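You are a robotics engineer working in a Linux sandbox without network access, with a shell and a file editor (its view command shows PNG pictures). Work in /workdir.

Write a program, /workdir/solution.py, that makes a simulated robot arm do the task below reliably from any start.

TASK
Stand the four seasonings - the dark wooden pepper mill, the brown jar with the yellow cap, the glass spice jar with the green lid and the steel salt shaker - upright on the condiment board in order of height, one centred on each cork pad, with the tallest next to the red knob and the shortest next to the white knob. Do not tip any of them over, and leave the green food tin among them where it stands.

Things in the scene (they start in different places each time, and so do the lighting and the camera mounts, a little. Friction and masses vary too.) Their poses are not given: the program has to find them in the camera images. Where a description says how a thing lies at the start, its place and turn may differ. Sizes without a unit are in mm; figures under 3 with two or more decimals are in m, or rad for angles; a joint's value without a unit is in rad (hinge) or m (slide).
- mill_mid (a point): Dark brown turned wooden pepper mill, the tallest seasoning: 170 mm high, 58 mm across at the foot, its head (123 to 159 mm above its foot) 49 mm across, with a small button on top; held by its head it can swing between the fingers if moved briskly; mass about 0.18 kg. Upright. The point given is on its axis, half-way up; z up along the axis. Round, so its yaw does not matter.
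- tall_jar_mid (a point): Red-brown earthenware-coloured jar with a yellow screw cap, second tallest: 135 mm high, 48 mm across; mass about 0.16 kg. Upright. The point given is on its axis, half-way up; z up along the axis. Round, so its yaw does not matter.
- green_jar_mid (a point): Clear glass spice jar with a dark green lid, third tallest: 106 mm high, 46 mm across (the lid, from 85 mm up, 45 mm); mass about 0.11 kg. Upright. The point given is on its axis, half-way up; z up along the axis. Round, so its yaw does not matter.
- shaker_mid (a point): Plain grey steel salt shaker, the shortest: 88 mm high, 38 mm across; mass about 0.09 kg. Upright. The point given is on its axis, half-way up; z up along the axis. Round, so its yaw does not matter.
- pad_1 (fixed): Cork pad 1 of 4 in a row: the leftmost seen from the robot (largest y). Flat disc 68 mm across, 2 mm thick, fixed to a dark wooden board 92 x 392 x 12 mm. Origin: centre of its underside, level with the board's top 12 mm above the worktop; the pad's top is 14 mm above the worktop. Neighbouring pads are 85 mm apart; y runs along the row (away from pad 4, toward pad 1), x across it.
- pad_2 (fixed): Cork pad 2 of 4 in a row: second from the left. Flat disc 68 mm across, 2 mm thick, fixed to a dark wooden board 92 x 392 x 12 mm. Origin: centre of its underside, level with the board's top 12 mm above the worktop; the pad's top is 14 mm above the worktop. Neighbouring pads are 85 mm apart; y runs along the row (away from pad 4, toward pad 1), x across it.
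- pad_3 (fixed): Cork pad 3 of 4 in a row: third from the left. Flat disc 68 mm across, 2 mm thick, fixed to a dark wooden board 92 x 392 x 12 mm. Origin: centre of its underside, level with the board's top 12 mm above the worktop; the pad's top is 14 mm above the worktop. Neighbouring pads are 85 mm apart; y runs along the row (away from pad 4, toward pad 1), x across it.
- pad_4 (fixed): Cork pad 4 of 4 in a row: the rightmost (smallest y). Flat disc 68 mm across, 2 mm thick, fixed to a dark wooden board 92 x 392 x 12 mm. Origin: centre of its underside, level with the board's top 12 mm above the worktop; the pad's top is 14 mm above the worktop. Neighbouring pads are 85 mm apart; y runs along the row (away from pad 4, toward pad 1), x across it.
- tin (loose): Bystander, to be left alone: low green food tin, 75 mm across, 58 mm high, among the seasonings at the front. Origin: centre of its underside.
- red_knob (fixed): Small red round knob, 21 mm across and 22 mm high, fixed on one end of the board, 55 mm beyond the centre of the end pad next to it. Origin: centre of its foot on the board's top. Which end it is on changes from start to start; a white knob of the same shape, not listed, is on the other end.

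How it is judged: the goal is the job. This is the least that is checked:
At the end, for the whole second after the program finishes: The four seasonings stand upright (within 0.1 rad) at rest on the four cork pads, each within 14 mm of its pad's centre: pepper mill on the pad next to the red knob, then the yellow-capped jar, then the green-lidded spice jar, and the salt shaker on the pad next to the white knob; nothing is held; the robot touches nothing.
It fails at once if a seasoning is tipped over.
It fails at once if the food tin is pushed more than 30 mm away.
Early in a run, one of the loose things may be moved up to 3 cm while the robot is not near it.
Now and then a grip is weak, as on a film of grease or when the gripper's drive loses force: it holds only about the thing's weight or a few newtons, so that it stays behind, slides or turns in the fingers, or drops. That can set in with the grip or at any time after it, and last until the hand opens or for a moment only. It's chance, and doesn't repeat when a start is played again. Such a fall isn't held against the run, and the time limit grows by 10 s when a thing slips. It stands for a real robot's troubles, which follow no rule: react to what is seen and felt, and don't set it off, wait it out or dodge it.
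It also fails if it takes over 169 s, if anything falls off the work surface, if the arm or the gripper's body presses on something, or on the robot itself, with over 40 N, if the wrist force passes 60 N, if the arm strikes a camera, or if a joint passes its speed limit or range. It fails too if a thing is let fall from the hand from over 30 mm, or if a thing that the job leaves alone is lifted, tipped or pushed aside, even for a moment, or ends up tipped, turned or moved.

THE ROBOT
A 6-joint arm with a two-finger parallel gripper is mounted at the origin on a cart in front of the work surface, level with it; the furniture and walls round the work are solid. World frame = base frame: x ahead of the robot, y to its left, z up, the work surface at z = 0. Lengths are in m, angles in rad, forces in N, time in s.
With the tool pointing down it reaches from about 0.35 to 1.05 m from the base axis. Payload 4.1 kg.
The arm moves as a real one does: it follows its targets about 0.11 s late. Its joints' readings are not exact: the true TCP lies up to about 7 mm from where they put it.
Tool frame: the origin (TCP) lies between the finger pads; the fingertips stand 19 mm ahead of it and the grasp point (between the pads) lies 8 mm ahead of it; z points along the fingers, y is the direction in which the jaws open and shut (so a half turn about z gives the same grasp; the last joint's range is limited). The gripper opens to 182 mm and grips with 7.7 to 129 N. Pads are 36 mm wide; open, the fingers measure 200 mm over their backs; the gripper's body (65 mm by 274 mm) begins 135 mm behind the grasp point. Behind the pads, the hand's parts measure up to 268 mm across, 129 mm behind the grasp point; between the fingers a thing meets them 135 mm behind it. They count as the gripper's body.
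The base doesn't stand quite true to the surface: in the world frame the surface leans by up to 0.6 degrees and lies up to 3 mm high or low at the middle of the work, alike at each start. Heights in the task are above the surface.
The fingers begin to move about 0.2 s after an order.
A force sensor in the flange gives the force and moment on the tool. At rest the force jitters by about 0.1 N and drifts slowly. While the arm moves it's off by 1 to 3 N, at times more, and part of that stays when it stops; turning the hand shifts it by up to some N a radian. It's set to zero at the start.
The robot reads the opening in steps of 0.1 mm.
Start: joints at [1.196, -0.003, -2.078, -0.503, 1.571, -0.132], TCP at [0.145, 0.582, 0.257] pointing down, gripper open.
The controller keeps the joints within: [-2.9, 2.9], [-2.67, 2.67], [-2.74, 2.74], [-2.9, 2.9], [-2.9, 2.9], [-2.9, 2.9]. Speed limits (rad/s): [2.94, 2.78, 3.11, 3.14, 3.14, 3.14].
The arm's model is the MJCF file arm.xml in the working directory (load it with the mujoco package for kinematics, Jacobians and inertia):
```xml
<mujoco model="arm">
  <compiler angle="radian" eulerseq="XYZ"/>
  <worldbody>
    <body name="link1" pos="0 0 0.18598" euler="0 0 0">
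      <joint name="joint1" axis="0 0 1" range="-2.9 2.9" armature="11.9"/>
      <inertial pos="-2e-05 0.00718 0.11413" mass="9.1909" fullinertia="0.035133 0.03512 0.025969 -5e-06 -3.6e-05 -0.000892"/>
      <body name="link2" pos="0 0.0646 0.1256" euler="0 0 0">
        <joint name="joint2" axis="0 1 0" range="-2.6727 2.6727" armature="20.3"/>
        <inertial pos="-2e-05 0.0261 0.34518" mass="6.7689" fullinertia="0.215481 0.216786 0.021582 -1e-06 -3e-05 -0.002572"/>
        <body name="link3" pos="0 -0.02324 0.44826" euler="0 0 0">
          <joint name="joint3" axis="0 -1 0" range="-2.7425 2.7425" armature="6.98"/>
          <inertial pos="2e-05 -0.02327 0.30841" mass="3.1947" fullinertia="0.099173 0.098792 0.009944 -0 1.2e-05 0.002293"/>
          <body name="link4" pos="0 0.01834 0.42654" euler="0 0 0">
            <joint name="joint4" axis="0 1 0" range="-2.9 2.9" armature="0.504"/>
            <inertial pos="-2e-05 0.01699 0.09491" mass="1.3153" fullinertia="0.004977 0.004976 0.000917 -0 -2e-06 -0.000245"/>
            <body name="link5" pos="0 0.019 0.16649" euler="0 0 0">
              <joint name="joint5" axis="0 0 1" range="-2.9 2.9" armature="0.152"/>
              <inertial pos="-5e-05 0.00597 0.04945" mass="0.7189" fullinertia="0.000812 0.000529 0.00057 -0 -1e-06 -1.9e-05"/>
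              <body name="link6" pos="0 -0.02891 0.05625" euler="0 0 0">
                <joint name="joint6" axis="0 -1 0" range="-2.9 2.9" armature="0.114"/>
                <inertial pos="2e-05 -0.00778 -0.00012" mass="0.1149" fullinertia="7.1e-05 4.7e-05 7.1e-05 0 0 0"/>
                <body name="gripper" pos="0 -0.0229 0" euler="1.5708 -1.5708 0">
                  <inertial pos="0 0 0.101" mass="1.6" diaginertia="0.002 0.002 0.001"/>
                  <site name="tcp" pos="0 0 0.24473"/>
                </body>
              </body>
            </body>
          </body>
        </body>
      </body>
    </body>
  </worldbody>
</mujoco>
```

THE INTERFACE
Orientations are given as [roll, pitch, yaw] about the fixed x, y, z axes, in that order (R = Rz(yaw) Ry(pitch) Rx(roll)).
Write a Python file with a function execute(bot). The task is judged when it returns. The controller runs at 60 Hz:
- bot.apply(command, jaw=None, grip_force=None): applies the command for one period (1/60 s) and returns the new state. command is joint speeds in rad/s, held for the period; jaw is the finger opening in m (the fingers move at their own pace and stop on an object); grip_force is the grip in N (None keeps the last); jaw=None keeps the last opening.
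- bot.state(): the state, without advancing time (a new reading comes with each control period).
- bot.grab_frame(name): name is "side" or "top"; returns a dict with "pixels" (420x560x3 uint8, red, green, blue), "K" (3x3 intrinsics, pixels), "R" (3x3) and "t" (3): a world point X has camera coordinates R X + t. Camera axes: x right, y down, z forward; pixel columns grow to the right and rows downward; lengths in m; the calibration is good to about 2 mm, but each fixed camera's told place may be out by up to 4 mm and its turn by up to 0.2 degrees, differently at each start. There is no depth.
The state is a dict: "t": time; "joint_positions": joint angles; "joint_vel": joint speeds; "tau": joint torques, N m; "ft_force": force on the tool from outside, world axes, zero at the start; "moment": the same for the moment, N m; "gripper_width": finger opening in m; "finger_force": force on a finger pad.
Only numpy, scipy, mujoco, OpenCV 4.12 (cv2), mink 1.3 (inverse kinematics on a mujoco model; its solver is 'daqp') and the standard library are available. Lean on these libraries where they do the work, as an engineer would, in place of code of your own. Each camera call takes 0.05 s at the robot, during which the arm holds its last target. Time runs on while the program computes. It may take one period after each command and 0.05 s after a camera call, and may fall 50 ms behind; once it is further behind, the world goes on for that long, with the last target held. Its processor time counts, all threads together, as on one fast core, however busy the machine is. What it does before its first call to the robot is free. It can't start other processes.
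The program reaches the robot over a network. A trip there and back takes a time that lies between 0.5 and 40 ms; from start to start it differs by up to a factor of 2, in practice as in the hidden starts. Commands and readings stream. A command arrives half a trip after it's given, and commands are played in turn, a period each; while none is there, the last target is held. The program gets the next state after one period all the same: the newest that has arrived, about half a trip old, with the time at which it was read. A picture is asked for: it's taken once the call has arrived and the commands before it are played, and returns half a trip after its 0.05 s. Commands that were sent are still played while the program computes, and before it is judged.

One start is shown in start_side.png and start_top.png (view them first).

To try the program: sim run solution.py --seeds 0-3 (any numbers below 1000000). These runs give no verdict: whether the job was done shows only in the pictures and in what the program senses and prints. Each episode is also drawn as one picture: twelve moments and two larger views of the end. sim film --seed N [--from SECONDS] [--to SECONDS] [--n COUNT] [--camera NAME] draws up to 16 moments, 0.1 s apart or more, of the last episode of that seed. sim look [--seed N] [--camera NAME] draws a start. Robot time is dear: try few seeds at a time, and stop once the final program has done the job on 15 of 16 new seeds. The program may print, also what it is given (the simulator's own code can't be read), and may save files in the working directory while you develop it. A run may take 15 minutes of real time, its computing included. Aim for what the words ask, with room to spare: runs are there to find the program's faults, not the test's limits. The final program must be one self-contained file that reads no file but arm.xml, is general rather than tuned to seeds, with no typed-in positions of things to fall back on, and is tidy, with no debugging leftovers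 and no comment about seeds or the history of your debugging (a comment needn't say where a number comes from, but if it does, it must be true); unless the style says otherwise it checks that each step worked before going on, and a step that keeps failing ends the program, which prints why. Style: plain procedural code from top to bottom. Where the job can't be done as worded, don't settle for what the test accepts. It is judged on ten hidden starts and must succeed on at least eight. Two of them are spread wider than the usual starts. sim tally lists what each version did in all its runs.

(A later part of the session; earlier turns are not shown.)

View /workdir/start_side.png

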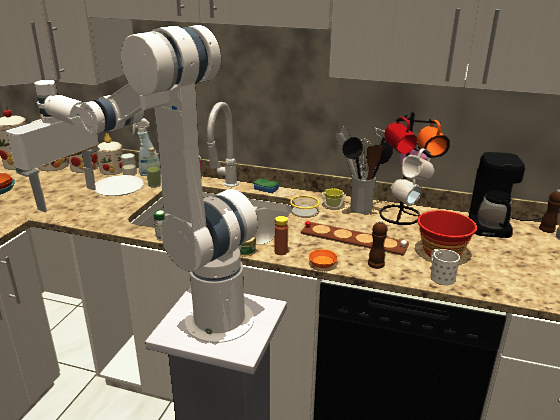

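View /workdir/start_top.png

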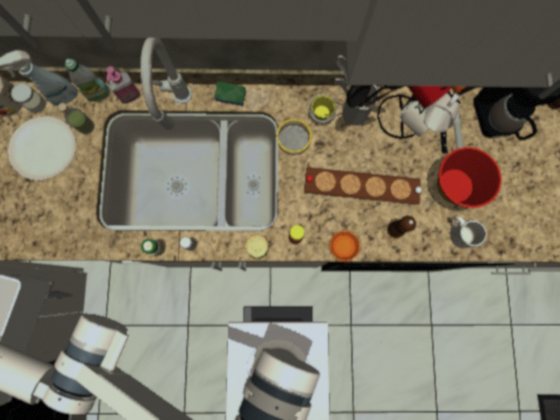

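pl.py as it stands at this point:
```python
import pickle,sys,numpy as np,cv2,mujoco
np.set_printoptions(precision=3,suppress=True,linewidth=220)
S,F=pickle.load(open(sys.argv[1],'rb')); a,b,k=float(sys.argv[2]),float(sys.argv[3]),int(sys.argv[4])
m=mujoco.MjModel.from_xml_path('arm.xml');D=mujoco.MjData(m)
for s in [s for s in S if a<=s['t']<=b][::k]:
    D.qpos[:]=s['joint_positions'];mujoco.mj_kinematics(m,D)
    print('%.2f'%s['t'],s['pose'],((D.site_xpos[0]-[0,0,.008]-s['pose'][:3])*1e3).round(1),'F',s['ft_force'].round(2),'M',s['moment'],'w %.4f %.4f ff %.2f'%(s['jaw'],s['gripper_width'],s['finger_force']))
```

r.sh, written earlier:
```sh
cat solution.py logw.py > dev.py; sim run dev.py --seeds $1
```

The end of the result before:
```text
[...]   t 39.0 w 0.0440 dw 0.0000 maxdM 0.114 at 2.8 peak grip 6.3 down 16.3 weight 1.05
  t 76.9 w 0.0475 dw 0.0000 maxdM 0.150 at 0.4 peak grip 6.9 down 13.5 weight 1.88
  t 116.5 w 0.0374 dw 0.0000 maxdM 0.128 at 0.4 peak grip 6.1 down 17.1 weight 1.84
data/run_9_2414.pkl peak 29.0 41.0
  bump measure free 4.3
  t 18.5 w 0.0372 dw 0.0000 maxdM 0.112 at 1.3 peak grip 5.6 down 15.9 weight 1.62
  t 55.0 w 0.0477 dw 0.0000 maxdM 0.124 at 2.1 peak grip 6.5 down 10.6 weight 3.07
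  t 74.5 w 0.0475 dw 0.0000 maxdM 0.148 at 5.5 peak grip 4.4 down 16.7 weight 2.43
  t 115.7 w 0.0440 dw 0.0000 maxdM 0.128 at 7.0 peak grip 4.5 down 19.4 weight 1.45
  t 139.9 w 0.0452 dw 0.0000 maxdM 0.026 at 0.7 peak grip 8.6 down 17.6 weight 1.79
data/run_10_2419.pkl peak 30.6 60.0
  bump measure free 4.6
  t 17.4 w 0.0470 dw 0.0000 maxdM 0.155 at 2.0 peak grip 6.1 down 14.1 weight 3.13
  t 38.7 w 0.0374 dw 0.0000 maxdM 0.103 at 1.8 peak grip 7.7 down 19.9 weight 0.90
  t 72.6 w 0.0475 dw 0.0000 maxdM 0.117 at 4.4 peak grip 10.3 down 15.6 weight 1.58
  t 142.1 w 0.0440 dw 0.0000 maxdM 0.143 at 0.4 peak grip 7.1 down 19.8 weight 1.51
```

```bash
cd /workdir; sh r.sh 4,23,60,70 2>&1 | grep -v "DBG gripped.*ff=25.0"
```

```text
seed 4: ran (91.69 s, 1.84 s of it while the program computed)
  peaks (forces smoothed over 0.04 s; joint_speed as a share of its limit): {'wrist_N': 15.41, 'joint_speed': 0.5}
  printed:
    DBG t=2.6 {'pepper mill': [-119.3, -124.8], 'brown jar': [-192.2, 447.0], 'spice jar': [-195.6, 482.2], 'salt shaker': [-180.0, 52.0]} [0.39   0.0655]
    DBG moved pepper mill [-9. 16.]
    DBG t=6.2 pick pepper mill [ 0.4535 -0.462 ] yaw -110 gap 0.02 room 0.020 probe -3.316125578789226 doubt 0.0068
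    DBG learn at [ 0.4535 -0.462 ] dir [-0.98  0.17] value -6.6 surprise -6.6 sd 7.0
    DBG learn at [ 0.4535 -0.462 ] dir [-0.34 -0.94] value -5.0 surprise -3.9 sd 6.9
    DBG t=15.8 carry yaw -110 gap 0.012 maxh 0.034 len 0.21
    DBG weight 2.37 of 1.8
    DBG down z=4.0 dF=7.6
    DBG t=25.9 {'pepper mill': [0.7, -1.8], 'brown jar': [-192.2, 447.0], 'spice jar': [-195.6, 482.2], 'salt shaker': [-180.0, 52.0]} [0.39   0.0655]
    DBG learn at [ 0.5825 -0.355 ] dir [-0.34 -0.94] value -5.6 surprise -1.4 sd 2.7
    DBG t=28.6 pick salt shaker [ 0.421 -0.047] yaw -110 gap 0.02 room 0.020 probe -3.316125578789226 doubt 0.0047
    DBG learn at [ 0.421 -0.047] dir [-0.98  0.17] value -1.1 surprise 3.6 sd 4.9
    DBG learn at [ 0.421 -0.047] dir [-0.34 -0.94] value -3.6 surprise 0.4 sd 4.5
    DBG t=39.0 carry yaw -110 gap 0.012 maxh 0.034 len 0.20
    DBG weight 0.29 of 0.9
    DBG down z=0.6 dF=0.9
    DBG t=49.1 {'pepper mill': [0.7, -1.8], 'brown jar': [-192.2, 447.0], 'spice jar': [-195.6, 482.2], 'salt shaker': [2.5, -1.5]} [0.39   0.0655]
    DBG learn at [ 0.6035 -0.1005] dir [-0.34 -0.94] value -4.8 surprise -0.6 sd 2.3
    DBG t=49.1 pick brown jar [0.396  0.1785] yaw -100 gap 0.02 room 0.020 probe None doubt 0.0023
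    DBG learn at [0.396  0.1785] dir [-0.17 -0.98] value -1.0 surprise 2.4 sd 2.6
    DBG t=55.5 carry yaw -100 gap 0.012 maxh 0.078 len 0.53
    DBG weight 1.80 of 1.6
    DBG down z=-2.1 dF=-0.4
    DBG t=69.3 {'pepper mill': [0.7, -1.8], 'brown jar': [-0.7, -2.0], 'spice jar': [-195.6, 482.2], 'salt shaker': [2.5, -1.5]} [0.39   0.0655]
    DBG learn at [ 0.5875 -0.2705] dir [-0.17 -0.98] value -6.5 surprise -2.1 sd 1.8
    DBG t=69.3 pick spice jar [0.399  0.2985] yaw -110 gap 0.02 room 0.020 probe None doubt 0.0028
    DBG learn at [0.399  0.2985] dir [-0.34 -0.94] value -0.3 surprise 0.6 sd 2.1
    DBG t=76.2 carry yaw -110 gap 0.012 maxh 0.078 len 0.59
    DBG weight 1.38 of 1.1
    DBG down z=-1.8 dF=1.4
    DBG t=90.0 {'pepper mill': [0.7, -1.8], 'brown jar': [-0.7, -2.0], 'spice jar': [-0.6, -0.8], 'salt shaker': [2.5, -1.5]} [0.39   0.0655]
    DBG learn at [ 0.594  -0.1845] dir [-0.34 -0.94] value -6.1 surprise -0.9 sd 1.7
    Done. Off centre: pepper mill 2 mm, brown jar 2 mm, spice jar 1 mm, salt shaker 3 mm
    log data/run_12_2627.pkl
seed 23: ran (95.02 s, 1.68 s of it while the program computed)
  peaks (forces smoothed over 0.04 s; joint_speed as a share of its limit): {'wrist_N': 17.65, 'joint_speed': 0.54}
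  printed:
    DBG t=2.6 {'pepper mill': [-175.7, 492.4], 'brown jar': [-31.8, 203.4], 'spice jar': [-112.8, 525.4], 'salt shaker': [-83.9, 155.4]} [0.393  0.0525]
    DBG moved salt shaker [-14.5 -10. ]
    DBG t=5.4 pick brown jar [ 0.504  -0.0705] yaw -110 gap 0.02 room 0.019 probe -3.316125578789226 doubt 0.0067
    DBG learn at [ 0.504  -0.0705] dir [-0.98  0.17] value 4.6 surprise 4.6 sd 6.8
    DBG learn at [ 0.504  -0.0705] dir [-0.34 -0.94] value -5.3 surprise -6.0 sd 6.7
    DBG t=15.4 carry yaw -110 gap 0.012 maxh 0.034 len 0.23
    DBG weight 1.15 of 1.6
    DBG down z=1.8 dF=0.1
    DBG t=25.8 {'pepper mill': [-175.7, 492.4], 'brown jar': [-4.3, -1.6], 'spice jar': [-112.8, 525.4], 'salt shaker': [-98.4, 145.4]} [0.393 0.052]
    DBG learn at [ 0.5315 -0.2755] dir [-0.34 -0.94] value -7.2 surprise -3.0 sd 3.0
    DBG t=29.0 pick salt shaker [ 0.3675 -0.2835] yaw -110 gap 0.02 room 0.020 probe None doubt 0.0031
    DBG learn at [ 0.3675 -0.2835] dir [-0.34 -0.94] value -5.4 surprise 0.8 sd 2.8
    DBG t=36.6 carry yaw -110 gap 0.012 maxh 0.034 len 0.19
    DBG weight 0.72 of 0.9
    DBG down z=0.9 dF=0.4
    DBG t=47.1 {'pepper mill': [-175.7, 492.4], 'brown jar': [-4.3, -1.6], 'spice jar': [-112.8, 525.4], 'salt shaker': [-0.9, 1.4]} [0.393  0.0515]
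    DBG learn at [ 0.465  -0.4275] dir [-0.34 -0.94] value -5.5 surprise 0.9 sd 2.3
    DBG t=47.1 pick spice jar [0.388 0.174] yaw -110 gap 0.02 room 0.020 probe None doubt 0.0035
    DBG learn at [0.388 0.174] dir [-0.34 -0.94] value -0.5 surprise 4.6 sd 3.1
    DBG t=53.7 carry yaw -110 gap 0.012 maxh 0.078 len 0.60
    DBG weight 1.46 of 1.1
    DBG down z=-4.9 dF=3.3
    DBG t=68.0 {'pepper mill': [-175.7, 492.4], 'brown jar': [-4.3, -1.6], 'spice jar': [-1.3, -0.6], 'salt shaker': [-0.9, 1.4]} [0.394  0.0515]
    DBG learn at [ 0.4995 -0.352 ] dir [-0.34 -0.94] value -7.4 surprise -1.1 sd 1.7
    DBG t=68.0 pick pepper mill [0.395 0.296] yaw -110 gap 0.02 room 0.020 probe -3.316125578789226 doubt 0.0046
    DBG learn at [0.395 0.296] dir [-0.98  0.17] value 6.6 surprise 0.1 sd 4.8
    DBG learn at [0.395 0.296] dir [-0.34 -0.94] value 1.3 surprise 1.9 sd 2.2
    DBG t=78.7 carry yaw -110 gap 0.012 maxh 0.078 len 0.57
    DBG weight 2.55 of 1.8
    DBG down z=0.5 dF=2.7
    DBG t=93.4 {'pepper mill': [-4.7, -1.1], 'brown jar': [-4.3, -1.1], 'spice jar': [-1.3, -0.6], 'salt shaker': [-0.9, 1.4]} [0.394  0.0515]
    DBG learn at [ 0.566  -0.1975] dir [-0.34 -0.94] value -8.5 surprise -2.7 sd 1.8
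    Done. Off centre: pepper mill 5 mm, brown jar 4 mm, spice jar 1 mm, salt shaker 2 mm
    log data/run_13_2629.pkl
seed 60: ran (109.47 s, 1.88 s of it while the program computed)
  peaks (forces smoothed over 0.04 s; joint_speed as a share of its limit): {'wrist_N': 17.91, 'joint_speed': 0.5}
  printed:
    DBG t=2.6 {'pepper mill': [-110.6, -59.0], 'brown jar': [-187.2, 332.4], 'spice jar': [-196.3, 498.8], 'salt shaker': [-111.9, -140.7]} [0.4015 0.058 ]
    DBG t=5.5 pick pepper mill [ 0.4725 -0.1365] yaw -70 gap 0.02 room 0.020 probe 0.17453292519943298 doubt 0.0062
    DBG learn at [ 0.4725 -0.1365] dir [0.98 0.17] value -3.9 surprise -3.9 sd 6.4
    DBG learn at [ 0.4725 -0.1365] dir [ 0.34 -0.94] value -7.8 surprise -7.2 sd 6.3
    DBG gripped w=0.0471 ff=14.7
    DBG gripped w=0.0468 ff=24.9
    DBG t=18.4 carry yaw -110 gap 0.012 maxh 0.034 len 0.13
    DBG weight 1.72 of 1.8
    DBG down z=4.0 dF=4.2
    DBG t=27.6 {'pepper mill': [-0.6, 2.5], 'brown jar': [-187.2, 332.4], 'spice jar': [-196.3, 498.8], 'salt shaker': [-111.9, -141.2]} [0.401 0.058]
    DBG learn at [ 0.5825 -0.075 ] dir [-0.34 -0.94] value -1.8 surprise 2.1 sd 2.6
    DBG t=31.1 pick salt shaker [ 0.482  -0.4735] yaw -110 gap 0.02 room 0.020 probe -3.316125578789226 doubt 0.0042
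    DBG learn at [ 0.482  -0.4735] dir [-0.98  0.17] value 2.9 surprise -2.4 sd 4.5
    DBG learn at [ 0.482  -0.4735] dir [-0.34 -0.94] value -3.5 surprise 0.8 sd 4.4
    DBG gripped w=0.0378 ff=3.8
    DBG t=43.0 carry yaw -110 gap 0.012 maxh 0.034 len 0.22
    DBG weight 0.79 of 0.9
    DBG down z=4.1 dF=0.5
    DBG t=53.5 {'pepper mill': [-0.6, 2.5], 'brown jar': [-187.2, 332.4], 'spice jar': [-196.3, 498.8], 'salt shaker': [-2.4, 0.3]} [0.401 0.058]
    DBG learn at [ 0.5915 -0.332 ] dir [-0.34 -0.94] value -3.3 surprise -0.5 sd 2.0
    DBG t=53.5 pick brown jar [0.3995 0.17  ] yaw -140 gap 0.02 room 0.020 probe None doubt 0.0027
    DBG learn at [0.3995 0.17  ] dir [-0.77 -0.64] value 4.1 surprise 2.4 sd 3.1
    DBG t=60.1 carry yaw -120 gap 0.012 maxh 0.078 len 0.45
    DBG weight 1.67 of 1.6
    DBG down z=-0.3 dF=-0.2
    DBG t=73.2 {'pepper mill': [-0.6, 2.5], 'brown jar': [1.3, -3.1], 'spice jar': [-196.3, 498.8], 'salt shaker': [-2.4, 0.3]} [0.4015 0.0575]
    DBG learn at [ 0.588  -0.1655] dir [-0.5  -0.87] value -3.5 surprise -2.0 sd 1.8
    DBG t=73.2 pick spice jar [0.394  0.2515] yaw -100 gap 0.02 room 0.020 probe None doubt 0.0026
    DBG learn at [0.394  0.2515] dir [-0.17 -0.98] value -1.5 surprise 1.8 sd 2.7
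    DBG t=79.9 carry yaw -100 gap 0.012 maxh 0.078 len 0.62
    DBG weight 0.78 of 1.1
    The spice jar slipped. 83.525 0.04416 14.214316052966751 False
    DBG down z=4.2 dF=0.3
    DBG t=89.8 {'pepper mill': [-0.6, 2.5], 'brown jar': [1.3, -3.1], 'spice jar': [-192.3, 286.3], 'salt shaker': [-2.4, 0.3]} [0.4015 0.0575]
    DBG t=89.8 pick spice jar [0.398 0.039] yaw -100 gap 0.02 room 0.020 probe None doubt 0.0016
    DBG learn at [0.398 0.039] dir [-0.17 -0.98] value -2.8 surprise 0.0 sd 1.8
    DBG t=95.7 carry yaw -100 gap 0.012 maxh 0.078 len 0.39
    DBG weight 1.30 of 1.1
    DBG down z=-0.2 dF=0.2
    DBG t=107.8 {'pepper mill': [-0.6, 2.5], 'brown jar': [1.3, -3.1], 'spice jar': [0.7, -1.2], 'salt shaker': [-2.4, 0.3]} [0.4015 0.0575]
    DBG learn at [ 0.591  -0.2485] dir [-0.17 -0.98] value -5.3 surprise -1.0 sd 1.7
    Done. Off centre: pepper mill 3 mm, brown jar 3 mm, spice jar 1 mm, salt shaker 2 mm
    log data/run_14_2628.pkl
seed 70: ran (94.86 s, 1.73 s of it while the program computed)
  peaks (forces smoothed over 0.04 s; joint_speed as a share of its limit): {'wrist_N': 17.75, 'joint_speed': 0.52}
  printed:
    DBG t=2.6 {'pepper mill': [-88.5, 207.2], 'brown jar': [-119.1, -123.5], 'spice jar': [-188.6, 582.4], 'salt shaker': [-230.6, 333.7]} [0.394 0.06 ]
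    DBG t=5.5 pick pepper mill [ 0.505 -0.142] yaw -110 gap 0.02 room 0.020 probe -3.316125578789226 doubt 0.0062
    DBG learn at [ 0.505 -0.142] dir [-0.98  0.17] value 1.6 surprise 1.6 sd 6.4
    DBG learn at [ 0.505 -0.142] dir [-0.34 -0.94] value -0.8 surprise -1.1 sd 6.3
    DBG t=15.2 carry yaw -110 gap 0.012 maxh 0.034 len 0.26
    DBG weight 2.39 of 1.8
    DBG down z=2.1 dF=7.0
    DBG t=25.8 {'pepper mill': [-2.0, 1.2], 'brown jar': [-119.1, -123.5], 'spice jar': [-188.6, 582.4], 'salt shaker': [-230.6, 333.7]} [0.394  0.0595]
    DBG learn at [ 0.5915 -0.348 ] dir [-0.34 -0.94] value -0.3 surprise 0.4 sd 3.3
    DBG t=29.1 pick brown jar [ 0.482 -0.388] yaw -100 gap 0.02 room 0.020 probe None doubt 0.0032
    DBG learn at [ 0.482 -0.388] dir [-0.17 -0.98] value -1.7 surprise -1.1 sd 2.5
    DBG t=36.6 carry yaw -100 gap 0.012 maxh 0.034 len 0.25
    DBG weight 2.37 of 1.6
    DBG down z=3.5 dF=0.2
    DBG t=47.2 {'pepper mill': [-2.0, 1.2], 'brown jar': [0.4, -1.0], 'spice jar': [-188.6, 582.4], 'salt shaker': [-230.6, 333.7]} [0.3945 0.0595]
    DBG learn at [ 0.6015 -0.2655] dir [-0.17 -0.98] value -1.8 surprise -0.9 sd 1.9
    DBG t=47.2 pick salt shaker [0.3855 0.2385] yaw -100 gap 0.02 room 0.020 probe -3.141592653589793 doubt 0.0049
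    DBG learn at [0.3855 0.2385] dir [-1. -0.] value 4.1 surprise 3.1 sd 5.0
    DBG learn at [0.3855 0.2385] dir [-0.17 -0.98] value 5.2 surprise 6.4 sd 4.2
    DBG t=58.4 carry yaw -100 gap 0.012 maxh 0.078 len 0.49
    DBG weight 0.80 of 0.9
    DBG down z=-1.1 dF=1.8
    DBG t=71.2 {'pepper mill': [-2.0, 1.2], 'brown jar': [0.4, -1.0], 'spice jar': [-188.6, 582.4], 'salt shaker': [0.9, -1.3]} [0.394  0.0595]
    DBG learn at [ 0.617  -0.0965] dir [-0.17 -0.98] value -0.7 surprise -1.1 sd 2.0
    DBG t=71.2 pick spice jar [0.42   0.4025] yaw -110 gap 0.02 room 0.020 probe None doubt 0.0023
    DBG learn at [0.42   0.4025] dir [-0.34 -0.94] value 7.8 surprise 1.8 sd 2.3
    DBG t=78.3 carry yaw -110 gap 0.012 maxh 0.078 len 0.73
    DBG weight 0.76 of 1.1
    DBG down z=-2.4 dF=1.2
    DBG t=93.2 {'pepper mill': [-2.0, 0.7], 'brown jar': [0.9, -1.0], 'spice jar': [-1.1, -1.1], 'salt shaker': [0.9, -1.3]} [0.394  0.0595]
    DBG learn at [ 0.6075 -0.181 ] dir [-0.34 -0.94] value -1.7 surprise -1.4 sd 1.7
    Done. Off centre: pepper mill 2 mm, brown jar 1 mm, spice jar 2 mm, salt shaker 2 mm
    log data/run_11_2631.pkl
seed 4 drawn, picture: /workdir/pics/film_15_4.png
seed 23 drawn, picture: /workdir/pics/film_15_23.png
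seed 60 drawn, picture: /workdir/pics/film_15_60.png
seed 70 drawn, picture: /workdir/pics/film_15_70.png
4 run
```

```bash
cd /workdir; sim film --seed 60 --from 82.5 --to 98 --n 16 --camera side; python pl.py data/run_14_2628.pkl 83.3 86.5 6 | cut -c1-150;  python pl.py data/run_14_2628.pkl 15.2 18.5 6 | cut -c1-150; sim tally | tail -2
```

```text
picture: /workdir/pics/part_0_60.png
83.31 [ 0.391  0.051  0.144 -1.745] [ 4.6 13.   4.5] F [-6.9  -1.08 -1.71] M [ 0.038 -0.076  0.04 ] w 0.0000 0.0440 ff 24.99
83.41 [ 0.391  0.038  0.144 -1.745] [ 4.5 12.8  4.5] F [-6.72 -0.95 -1.1 ] M [ 0.028 -0.078  0.041] w 0.0000 0.0440 ff 24.99
83.51 [ 0.391  0.025  0.144 -1.745] [ 4.5 12.7  4.5] F [-5.85 -0.59 -0.96] M [ 0.014 -0.086  0.057] w 0.0000 0.0440 ff 24.87
83.61 [ 0.391  0.031  0.144 -1.745] [ 4.5 -5.2  4.4] F [-6.37 -4.24 -1.16] M [-0.394 -0.077  0.02 ] w 0.0000 0.0440 ff 24.50
83.71 [ 0.391  0.031  0.144 -1.745] [ 3.6 -5.5  3.6] F [-5.93 -0.52 -0.6 ] M [ 0.042 -0.088  0.053] w 0.0000 0.0440 ff 25.00
83.81 [ 0.391  0.031  0.144 -1.745] [ 2.6 -4.5  2.8] F [-6.37 -0.87 -1.33] M [ 0.027 -0.075  0.033] w 0.0000 0.0440 ff 25.00
83.91 [ 0.391  0.032  0.144 -1.745] [ 1.9 -3.8  2.2] F [-6.21 -1.29 -1.  ] M [ 0.043 -0.076  0.024] w 0.0000 0.0440 ff 25.00
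84.01 [ 0.391  0.037  0.144 -1.745] [ 1.5 -6.6  1.9] F [-6.47 -1.76 -1.09] M [-0.024 -0.096  0.037] w 0.0000 0.0440 ff 25.00
84.11 [ 0.391  0.043  0.144 -1.745] [ 1.1 -7.1  1.8] F [-5.59 -2.06 -0.3 ] M [ 0.023 -0.085  0.018] w 0.0000 0.0440 ff 25.00
84.21 [ 0.391  0.045  0.144 -1.745] [ 0.1 -2.2  0.9] F [-5.88 -0.45 -1.13] M [ 0.141 -0.08   0.028] w 0.0000 0.0440 ff 25.00
84.31 [ 0.391  0.045  0.144 -1.745] [-0.5  0.4  0.1] F [-6.14 -0.86 -1.53] M [ 0.098 -0.081  0.027] w 0.0000 0.0440 ff 25.00
84.41 [ 0.391  0.045  0.144 -1.745] [-0.7  0.6 -0.3] F [-5.88 -1.37 -1.19] M [ 0.042 -0.091  0.018] w 0.0000 0.0440 ff 25.00
84.51 [ 0.391  0.045  0.144 -1.745] [-0.7  0.6 -0.4] F [-6.02 -1.52 -1.4 ] M [ 0.051 -0.093  0.015] w 0.0000 0.0440 ff 25.00
84.61 [ 0.391  0.045  0.144 -1.745] [-0.7  0.6 -0.3] F [-5.97 -1.72 -1.27] M [ 0.052 -0.089  0.009] w 0.0000 0.0440 ff 25.00
84.71 [ 0.391  0.045  0.143 -1.745] [-0.8  0.6  0.4] F [-5.95 -1.63 -1.18] M [ 0.048 -0.088  0.023] w 0.0000 0.0440 ff 25.00
84.81 [ 0.391  0.045  0.142 -1.745] [-0.8  0.6  1.1] F [-6.41 -1.02 -1.14] M [ 0.045 -0.034  0.029] w 0.0000 0.0440 ff 25.00
84.91 [ 0.391  0.045  0.14  -1.745] [0.9 0.5 2.6] F [-6.34 -1.08 -0.96] M [ 0.042 -0.097  0.03 ] w 0.0000 0.0440 ff 25.00
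85.01 [ 0.391  0.045  0.139 -1.745] [1.8 0.4 3.3] F [-5.95 -0.33 -1.01] M [ 0.04  -0.116  0.032] w 0.0000 0.0440 ff 25.00
85.11 [ 0.391  0.045  0.137 -1.745] [1.1 0.5 2.5] F [-6.2  -0.73 -0.86] M [ 0.05  -0.087  0.027] w 0.0000 0.0440 ff 25.00
85.21 [ 0.391  0.045  0.136 -1.745] [0.6 0.5 2.1] F [-5.66 -1.16 -0.73] M [ 0.042 -0.074  0.023] w 0.0000 0.0440 ff 25.00
85.31 [ 0.391  0.045  0.135 -1.745] [0.5 0.5 2.1] F [-6.38 -0.64 -1.38] M [ 0.033 -0.083  0.039] w 0.0000 0.0440 ff 25.00
85.41 [ 0.391  0.045  0.133 -1.745] [0.6 0.5 2.1] F [-6.71 -0.73 -1.11] M [ 0.041 -0.092  0.038] w 0.0000 0.0440 ff 25.00
85.51 [ 0.391  0.045  0.132 -1.745] [0.5 0.5 2. ] F [-6.25 -0.9  -0.84] M [ 0.04  -0.091  0.027] w 0.0000 0.0440 ff 25.00
85.61 [ 0.391  0.045  0.131 -1.745] [0.5 0.5 2. ] F [-6.15 -0.58 -0.55] M [ 0.046 -0.101  0.027] w 0.0000 0.0440 ff 25.00
85.71 [ 0.391  0.045  0.129 -1.745] [0.5 0.5 2. ] F [-5.47 -0.9  -0.66] M [ 0.05  -0.101  0.028] w 0.0000 0.0440 ff 25.00
85.81 [ 0.391  0.045  0.128 -1.745] [0.5 0.5 2. ] F [-6.2  -0.81 -1.31] M [ 0.045 -0.08   0.029] w 0.0000 0.0440 ff 25.00
85.91 [ 0.391  0.045  0.126 -1.745] [0.5 0.5 2. ] F [-6.03 -0.5  -1.06] M [ 0.033 -0.093  0.038] w 0.0000 0.0440 ff 25.00
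86.01 [ 0.391  0.045  0.125 -1.745] [0.5 0.5 2. ] F [-5.94 -1.14 -0.97] M [ 0.048 -0.093  0.025] w 0.0000 0.0440 ff 25.00
86.11 [ 0.391  0.045  0.124 -1.745] [0.5 0.5 2. ] F [-5.83 -0.86 -0.31] M [ 0.044 -0.1    0.027] w 0.0000 0.0440 ff 25.00
86.21 [ 0.391  0.045  0.125 -1.745] [1.5 0.4 0.4] F [-8.22 -0.75 13.85] M [0.269 0.593 0.055] w 0.0000 0.0440 ff 25.00
86.31 [ 0.391  0.045  0.125 -1.745] [ 1.6  0.4 -0.2] F [-8.6  -1.05 17.93] M [0.22  0.656 0.051] w 0.0000 0.0440 ff 25.00
86.41 [ 0.391  0.045  0.126 -1.745] [ 1.6  0.4 -0.8] F [-8.36 -0.71 13.24] M [0.26  0.584 0.068] w 0.0000 0.0440 ff 25.00
15.20 [ 0.469 -0.137  0.138 -1.222] [ 0.5 -0.   0.8] F [-3.64 -1.38 -0.74] M [ 0.037 -0.041  0.04 ] w 0.0755 0.0827 ff 0.00
15.30 [ 0.469 -0.137  0.138 -1.222] [ 0.5 -0.   0.8] F [-3.41 -1.43 -0.78] M [ 0.036 -0.043  0.039] w 0.0725 0.0797 ff 0.00
15.40 [ 0.469 -0.137  0.138 -1.222] [ 0.5 -0.   0.8] F [-3.72 -1.26 -0.76] M [ 0.033 -0.034  0.04 ] w 0.0695 0.0767 ff 0.00
15.50 [ 0.469 -0.137  0.138 -1.222] [ 0.3 -0.4  0.8] F [-3.42 -1.06 -0.65] M [ 0.013 -0.047  0.041] w 0.0665 0.0737 ff 0.00
15.60 [ 0.469 -0.137  0.138 -1.222] [ 0.2 -0.8  0.8] F [-3.46 -0.86 -0.21] M [ 0.018 -0.042  0.044] w 0.0635 0.0707 ff 0.00
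15.70 [ 0.469 -0.137  0.138 -1.222] [ 0.2 -0.9  0.8] F [-3.75 -0.84 -0.28] M [ 0.037 -0.05   0.045] w 0.0605 0.0677 ff 0.00
15.80 [ 0.469 -0.137  0.138 -1.222] [ 0.2 -0.9  0.8] F [-3.7  -0.59 -0.31] M [ 0.039 -0.05   0.054] w 0.0575 0.0646 ff 0.00
15.90 [ 0.469 -0.137  0.138 -1.222] [ 0.2 -0.9  0.8] F [-3.78 -0.3   0.03] M [0.193 0.006 0.05 ] w 0.0652 0.0617 ff 0.27
16.00 [ 0.468 -0.136  0.138 -1.222] [ 0.4 -2.1  0.8] F [-3.84 -0.24  0.15] M [ 0.192 -0.001  0.037] w 0.0652 0.0588 ff 0.27
16.10 [ 0.468 -0.132  0.138 -1.222] [ 1.1 -6.2  0.8] F [-3.87 -0.91 -0.68] M [0.12  0.003 0.049] w 0.0652 0.0616 ff 0.19
16.20 [ 0.468 -0.13   0.138 -1.222] [ 1.  -7.6  0.4] F [-3.39 -1.55 -0.82] M [ 0.019 -0.036  0.034] w 0.0652 0.0648 ff 0.00
16.30 [ 0.468 -0.13   0.138 -1.222] [ 1.6 -5.9  0.8] F [-4.3  -1.32 -0.02] M [ 0.063 -0.063  0.051] w 0.0627 0.0652 ff 0.00
16.40 [ 0.468 -0.13   0.138 -1.222] [ 1.6 -3.9  1. ] F [-4.62 -1.58 -0.62] M [ 0.059 -0.066  0.051] w 0.0577 0.0653 ff 0.00
16.50 [ 0.468 -0.13   0.138 -1.222] [ 1.  -2.2  0.7] F [-4.4  -1.97 -0.61] M [ 0.065 -0.046  0.045] w 0.0527 0.0640 ff 0.00
16.60 [ 0.468 -0.13   0.138 -1.222] [ 0.7 -1.2  0.7] F [-4.47 -1.67 -0.6 ] M [ 0.057 -0.061  0.049] w 0.0477 0.0596 ff 0.00
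16.70 [ 0.468 -0.13   0.138 -1.222] [ 0.7 -0.7  0.7] F [-3.93 -1.98 -0.3 ] M [ 0.055 -0.058  0.043] w 0.0427 0.0547 ff 0.00
16.80 [ 0.468 -0.13   0.138 -1.222] [ 0.7 -0.4  0.7] F [-4.11 -1.97 -0.17] M [ 0.053 -0.058  0.052] w 0.0377 0.0497 ff 0.00
16.90 [ 0.468 -0.13   0.138 -1.222] [ 0.6 -0.3  0.7] F [-4.32 -1.87 -0.01] M [-0.133 -0.147  0.049] w 0.0000 0.0476 ff 25.00
17.00 [ 0.468 -0.13   0.138 -1.222] [ 0.6 -0.3  0.7] F [-4.09 -2.02  0.15] M [-0.153 -0.154  0.049] w 0.0000 0.0476 ff 25.00
17.10 [ 0.468 -0.13   0.138 -1.222] [ 0.6 -0.3  0.7] F [-4.82 -1.7   1.23] M [-0.17   0.005  0.042] w 0.0000 0.0471 ff 14.85
17.20 [ 0.468 -0.13   0.138 -1.222] [ 0.6 -0.3  0.7] F [-4.52 -1.73  1.02] M [-0.163 -0.022  0.035] w 0.0630 0.0471 ff 14.69
17.30 [ 0.468 -0.13   0.138 -1.222] [ 0.6 -0.3  0.7] F [-4.37 -1.77  1.14] M [-0.168 -0.02   0.04 ] w 0.0630 0.0471 ff 14.69
17.40 [ 0.468 -0.13   0.138 -1.222] [ 0.5 -0.2  0.6] F [-4.4  -1.16 -0.08] M [ 0.053 -0.028  0.058] w 0.0630 0.0499 ff 0.00
17.50 [ 0.468 -0.13   0.138 -1.222] [ 0.6 -0.2  0.6] F [-4.   -1.55  0.06] M [ 0.056 -0.069  0.055] w 0.0630 0.0612 ff 0.00
17.60 [ 0.468 -0.13   0.138 -1.222] [ 0.6 -0.2  0.6] F [-4.07 -1.5   0.3 ] M [ 0.057 -0.061  0.05 ] w 0.0580 0.0627 ff 0.00
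17.70 [ 0.468 -0.13   0.138 -1.222] [ 0.6 -0.2  0.6] F [-4.12 -1.35  0.24] M [ 0.059 -0.059  0.041] w 0.0530 0.0630 ff 0.00
17.80 [ 0.468 -0.13   0.138 -1.222] [ 0.6 -0.2  0.6] F [-4.01 -1.31  0.34] M [ 0.053 -0.057  0.052] w 0.0480 0.0598 ff 0.00
17.90 [ 0.468 -0.13   0.138 -1.222] [ 0.6 -0.2  0.6] F [-4.16 -1.6   0.47] M [ 0.063 -0.066  0.038] w 0.0430 0.0549 ff 0.00
18.00 [ 0.468 -0.13   0.138 -1.222] [ 0.6 -0.2  0.6] F [-4.   -1.41  0.02] M [ 0.052 -0.063  0.045] w 0.0380 0.0499 ff 0.00
18.10 [ 0.468 -0.13   0.138 -1.222] [ 0.6 -0.2  0.6] F [-4.17 -1.14  0.57] M [ 0.153 -0.014  0.035] w 0.0000 0.0468 ff 24.91
18.20 [ 0.468 -0.13   0.138 -1.222] [ 0.6 -0.2  0.6] F [-4.24 -1.05  0.67] M [ 0.151 -0.011  0.04 ] w 0.0000 0.0468 ff 24.91
18.30 [ 0.468 -0.13   0.138 -1.222] [ 0.6 -0.2  0.6] F [-4.23 -1.02  0.8 ] M [ 0.143 -0.018  0.046] w 0.0000 0.0468 ff 24.91
18.40 [ 0.468 -0.13   0.138 -1.222] [ 0.6 -0.2  0.6] F [-3.95 -1.    0.98] M [ 0.154 -0.007  0.038] w 0.0000 0.0468 ff 24.91
18.50 [ 0.468 -0.13   0.138 -1.222] [ 0.6 -0.2  0.1] F [-4.07 -1.15  0.79] M [ 0.146 -0.014  0.034] w 0.0000 0.0468 ff 24.91
version 5, dev.py: 4 runs, on seeds 4,23,60,70; peak wrist force 18 N, highest fall 1 mm, largest shift of a thing to be left alone 0 mm
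The program as it stands hasn't run.
```

View /workdir/pics/part_0_60.png

```bash
cd /workdir; cat > dips.py <<'E'
import pickle,sys,numpy as np
np.set_printoptions(precision=1,suppress=True,linewidth=250)
for fn in sys.argv[1:]:
    S,F=pickle.load(open(fn,'rb')); t=np.array([s['t'] for s in S]); J=np.array([s['jaw'] for s in S]);W=np.array([s['gripper_width'] for s in S]);ff=np.array([s['finger_force'] for s in S]);G=S[-1]['grip']
    for a,b in np.flatnonzero(np.diff(np.r_[0,J==0,0].astype(int))).reshape(-1,2):
        k=np.flatnonzero(np.abs(ff[a+4:b]-G)>.1*G)+a+4
        if len(k): i=k[0]; print(fn,'grip %.1f-%.1f dip at %.2f n=%d'%(t[a],t[b-1],t[i],len(k)),'\n   ',ff[i-3:i+12],'\n   ',W[i-3:i+12]*1e3)
E
python dips.py data/run_[7-9]_* data/run_1[0-4]_*
```

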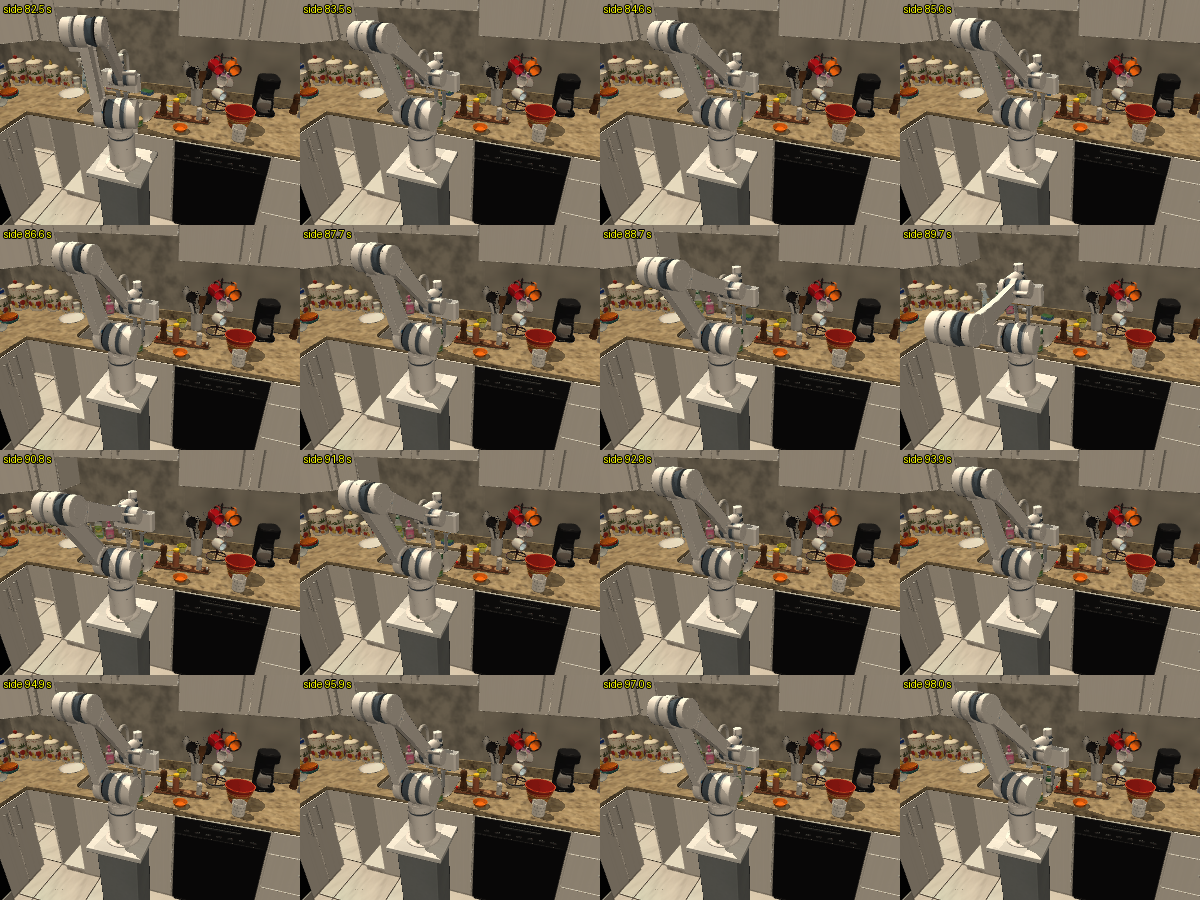

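```text
data/run_10_2419.pkl grip 125.5-128.7 dip at 125.58 n=187 
    [30.  30.  29.6 22.2  9.4  6.4  5.2  4.7  4.5  4.4  4.3  4.3  4.3  4.3  4.3] 
    [45.3 45.3 45.2 44.2 44.2 44.2 44.2 44.2 44.2 44.2 44.2 44.2 44.2 44.2 44.2]
data/run_13_2629.pkl grip 53.4-63.9 dip at 53.56 n=1 
    [25.  25.  24.8 29.8 25.  25.  25.  25.  25.  25.  25.  25.  25.  25.  25. ] 
    [45.4 45.4 45.3 44.  44.  44.  44.  44.  44.  44.  44.  44.  44.  44.  44. ]
data/run_14_2628.pkl grip 16.8-17.2 dip at 17.02 n=10 
    [25.  25.  25.  21.3 17.6 16.1 15.4 15.  14.8 14.8 14.7 14.7 14.7 14.7 14.7] 
    [47.6 47.6 47.6 47.6 47.6 47.4 47.1 47.1 47.1 47.1 47.1 47.1 47.1 47.1 47.1]
data/run_14_2628.pkl grip 41.4-41.8 dip at 41.59 n=12 
    [25.  25.  25.  18.5 10.2  6.2  4.8  4.3  4.   3.9  3.8  3.8  3.8  3.8  3.8] 
    [37.2 37.2 37.2 37.4 37.6 37.8 37.8 37.8 37.8 37.8 37.8 37.8 37.8 37.8 37.8]
data/run_14_2628.pkl grip 79.5-86.9 dip at 83.53 n=5 
    [25.  25.  24.9 14.2  9.3  7.5  6.8  6.4 24.5 25.  25.  25.  25.  25.  25. ] 
    [44.  44.  44.  44.2 44.2 44.2 44.2 44.2 44.  44.  44.  44.  44.  44.  44. ]
```

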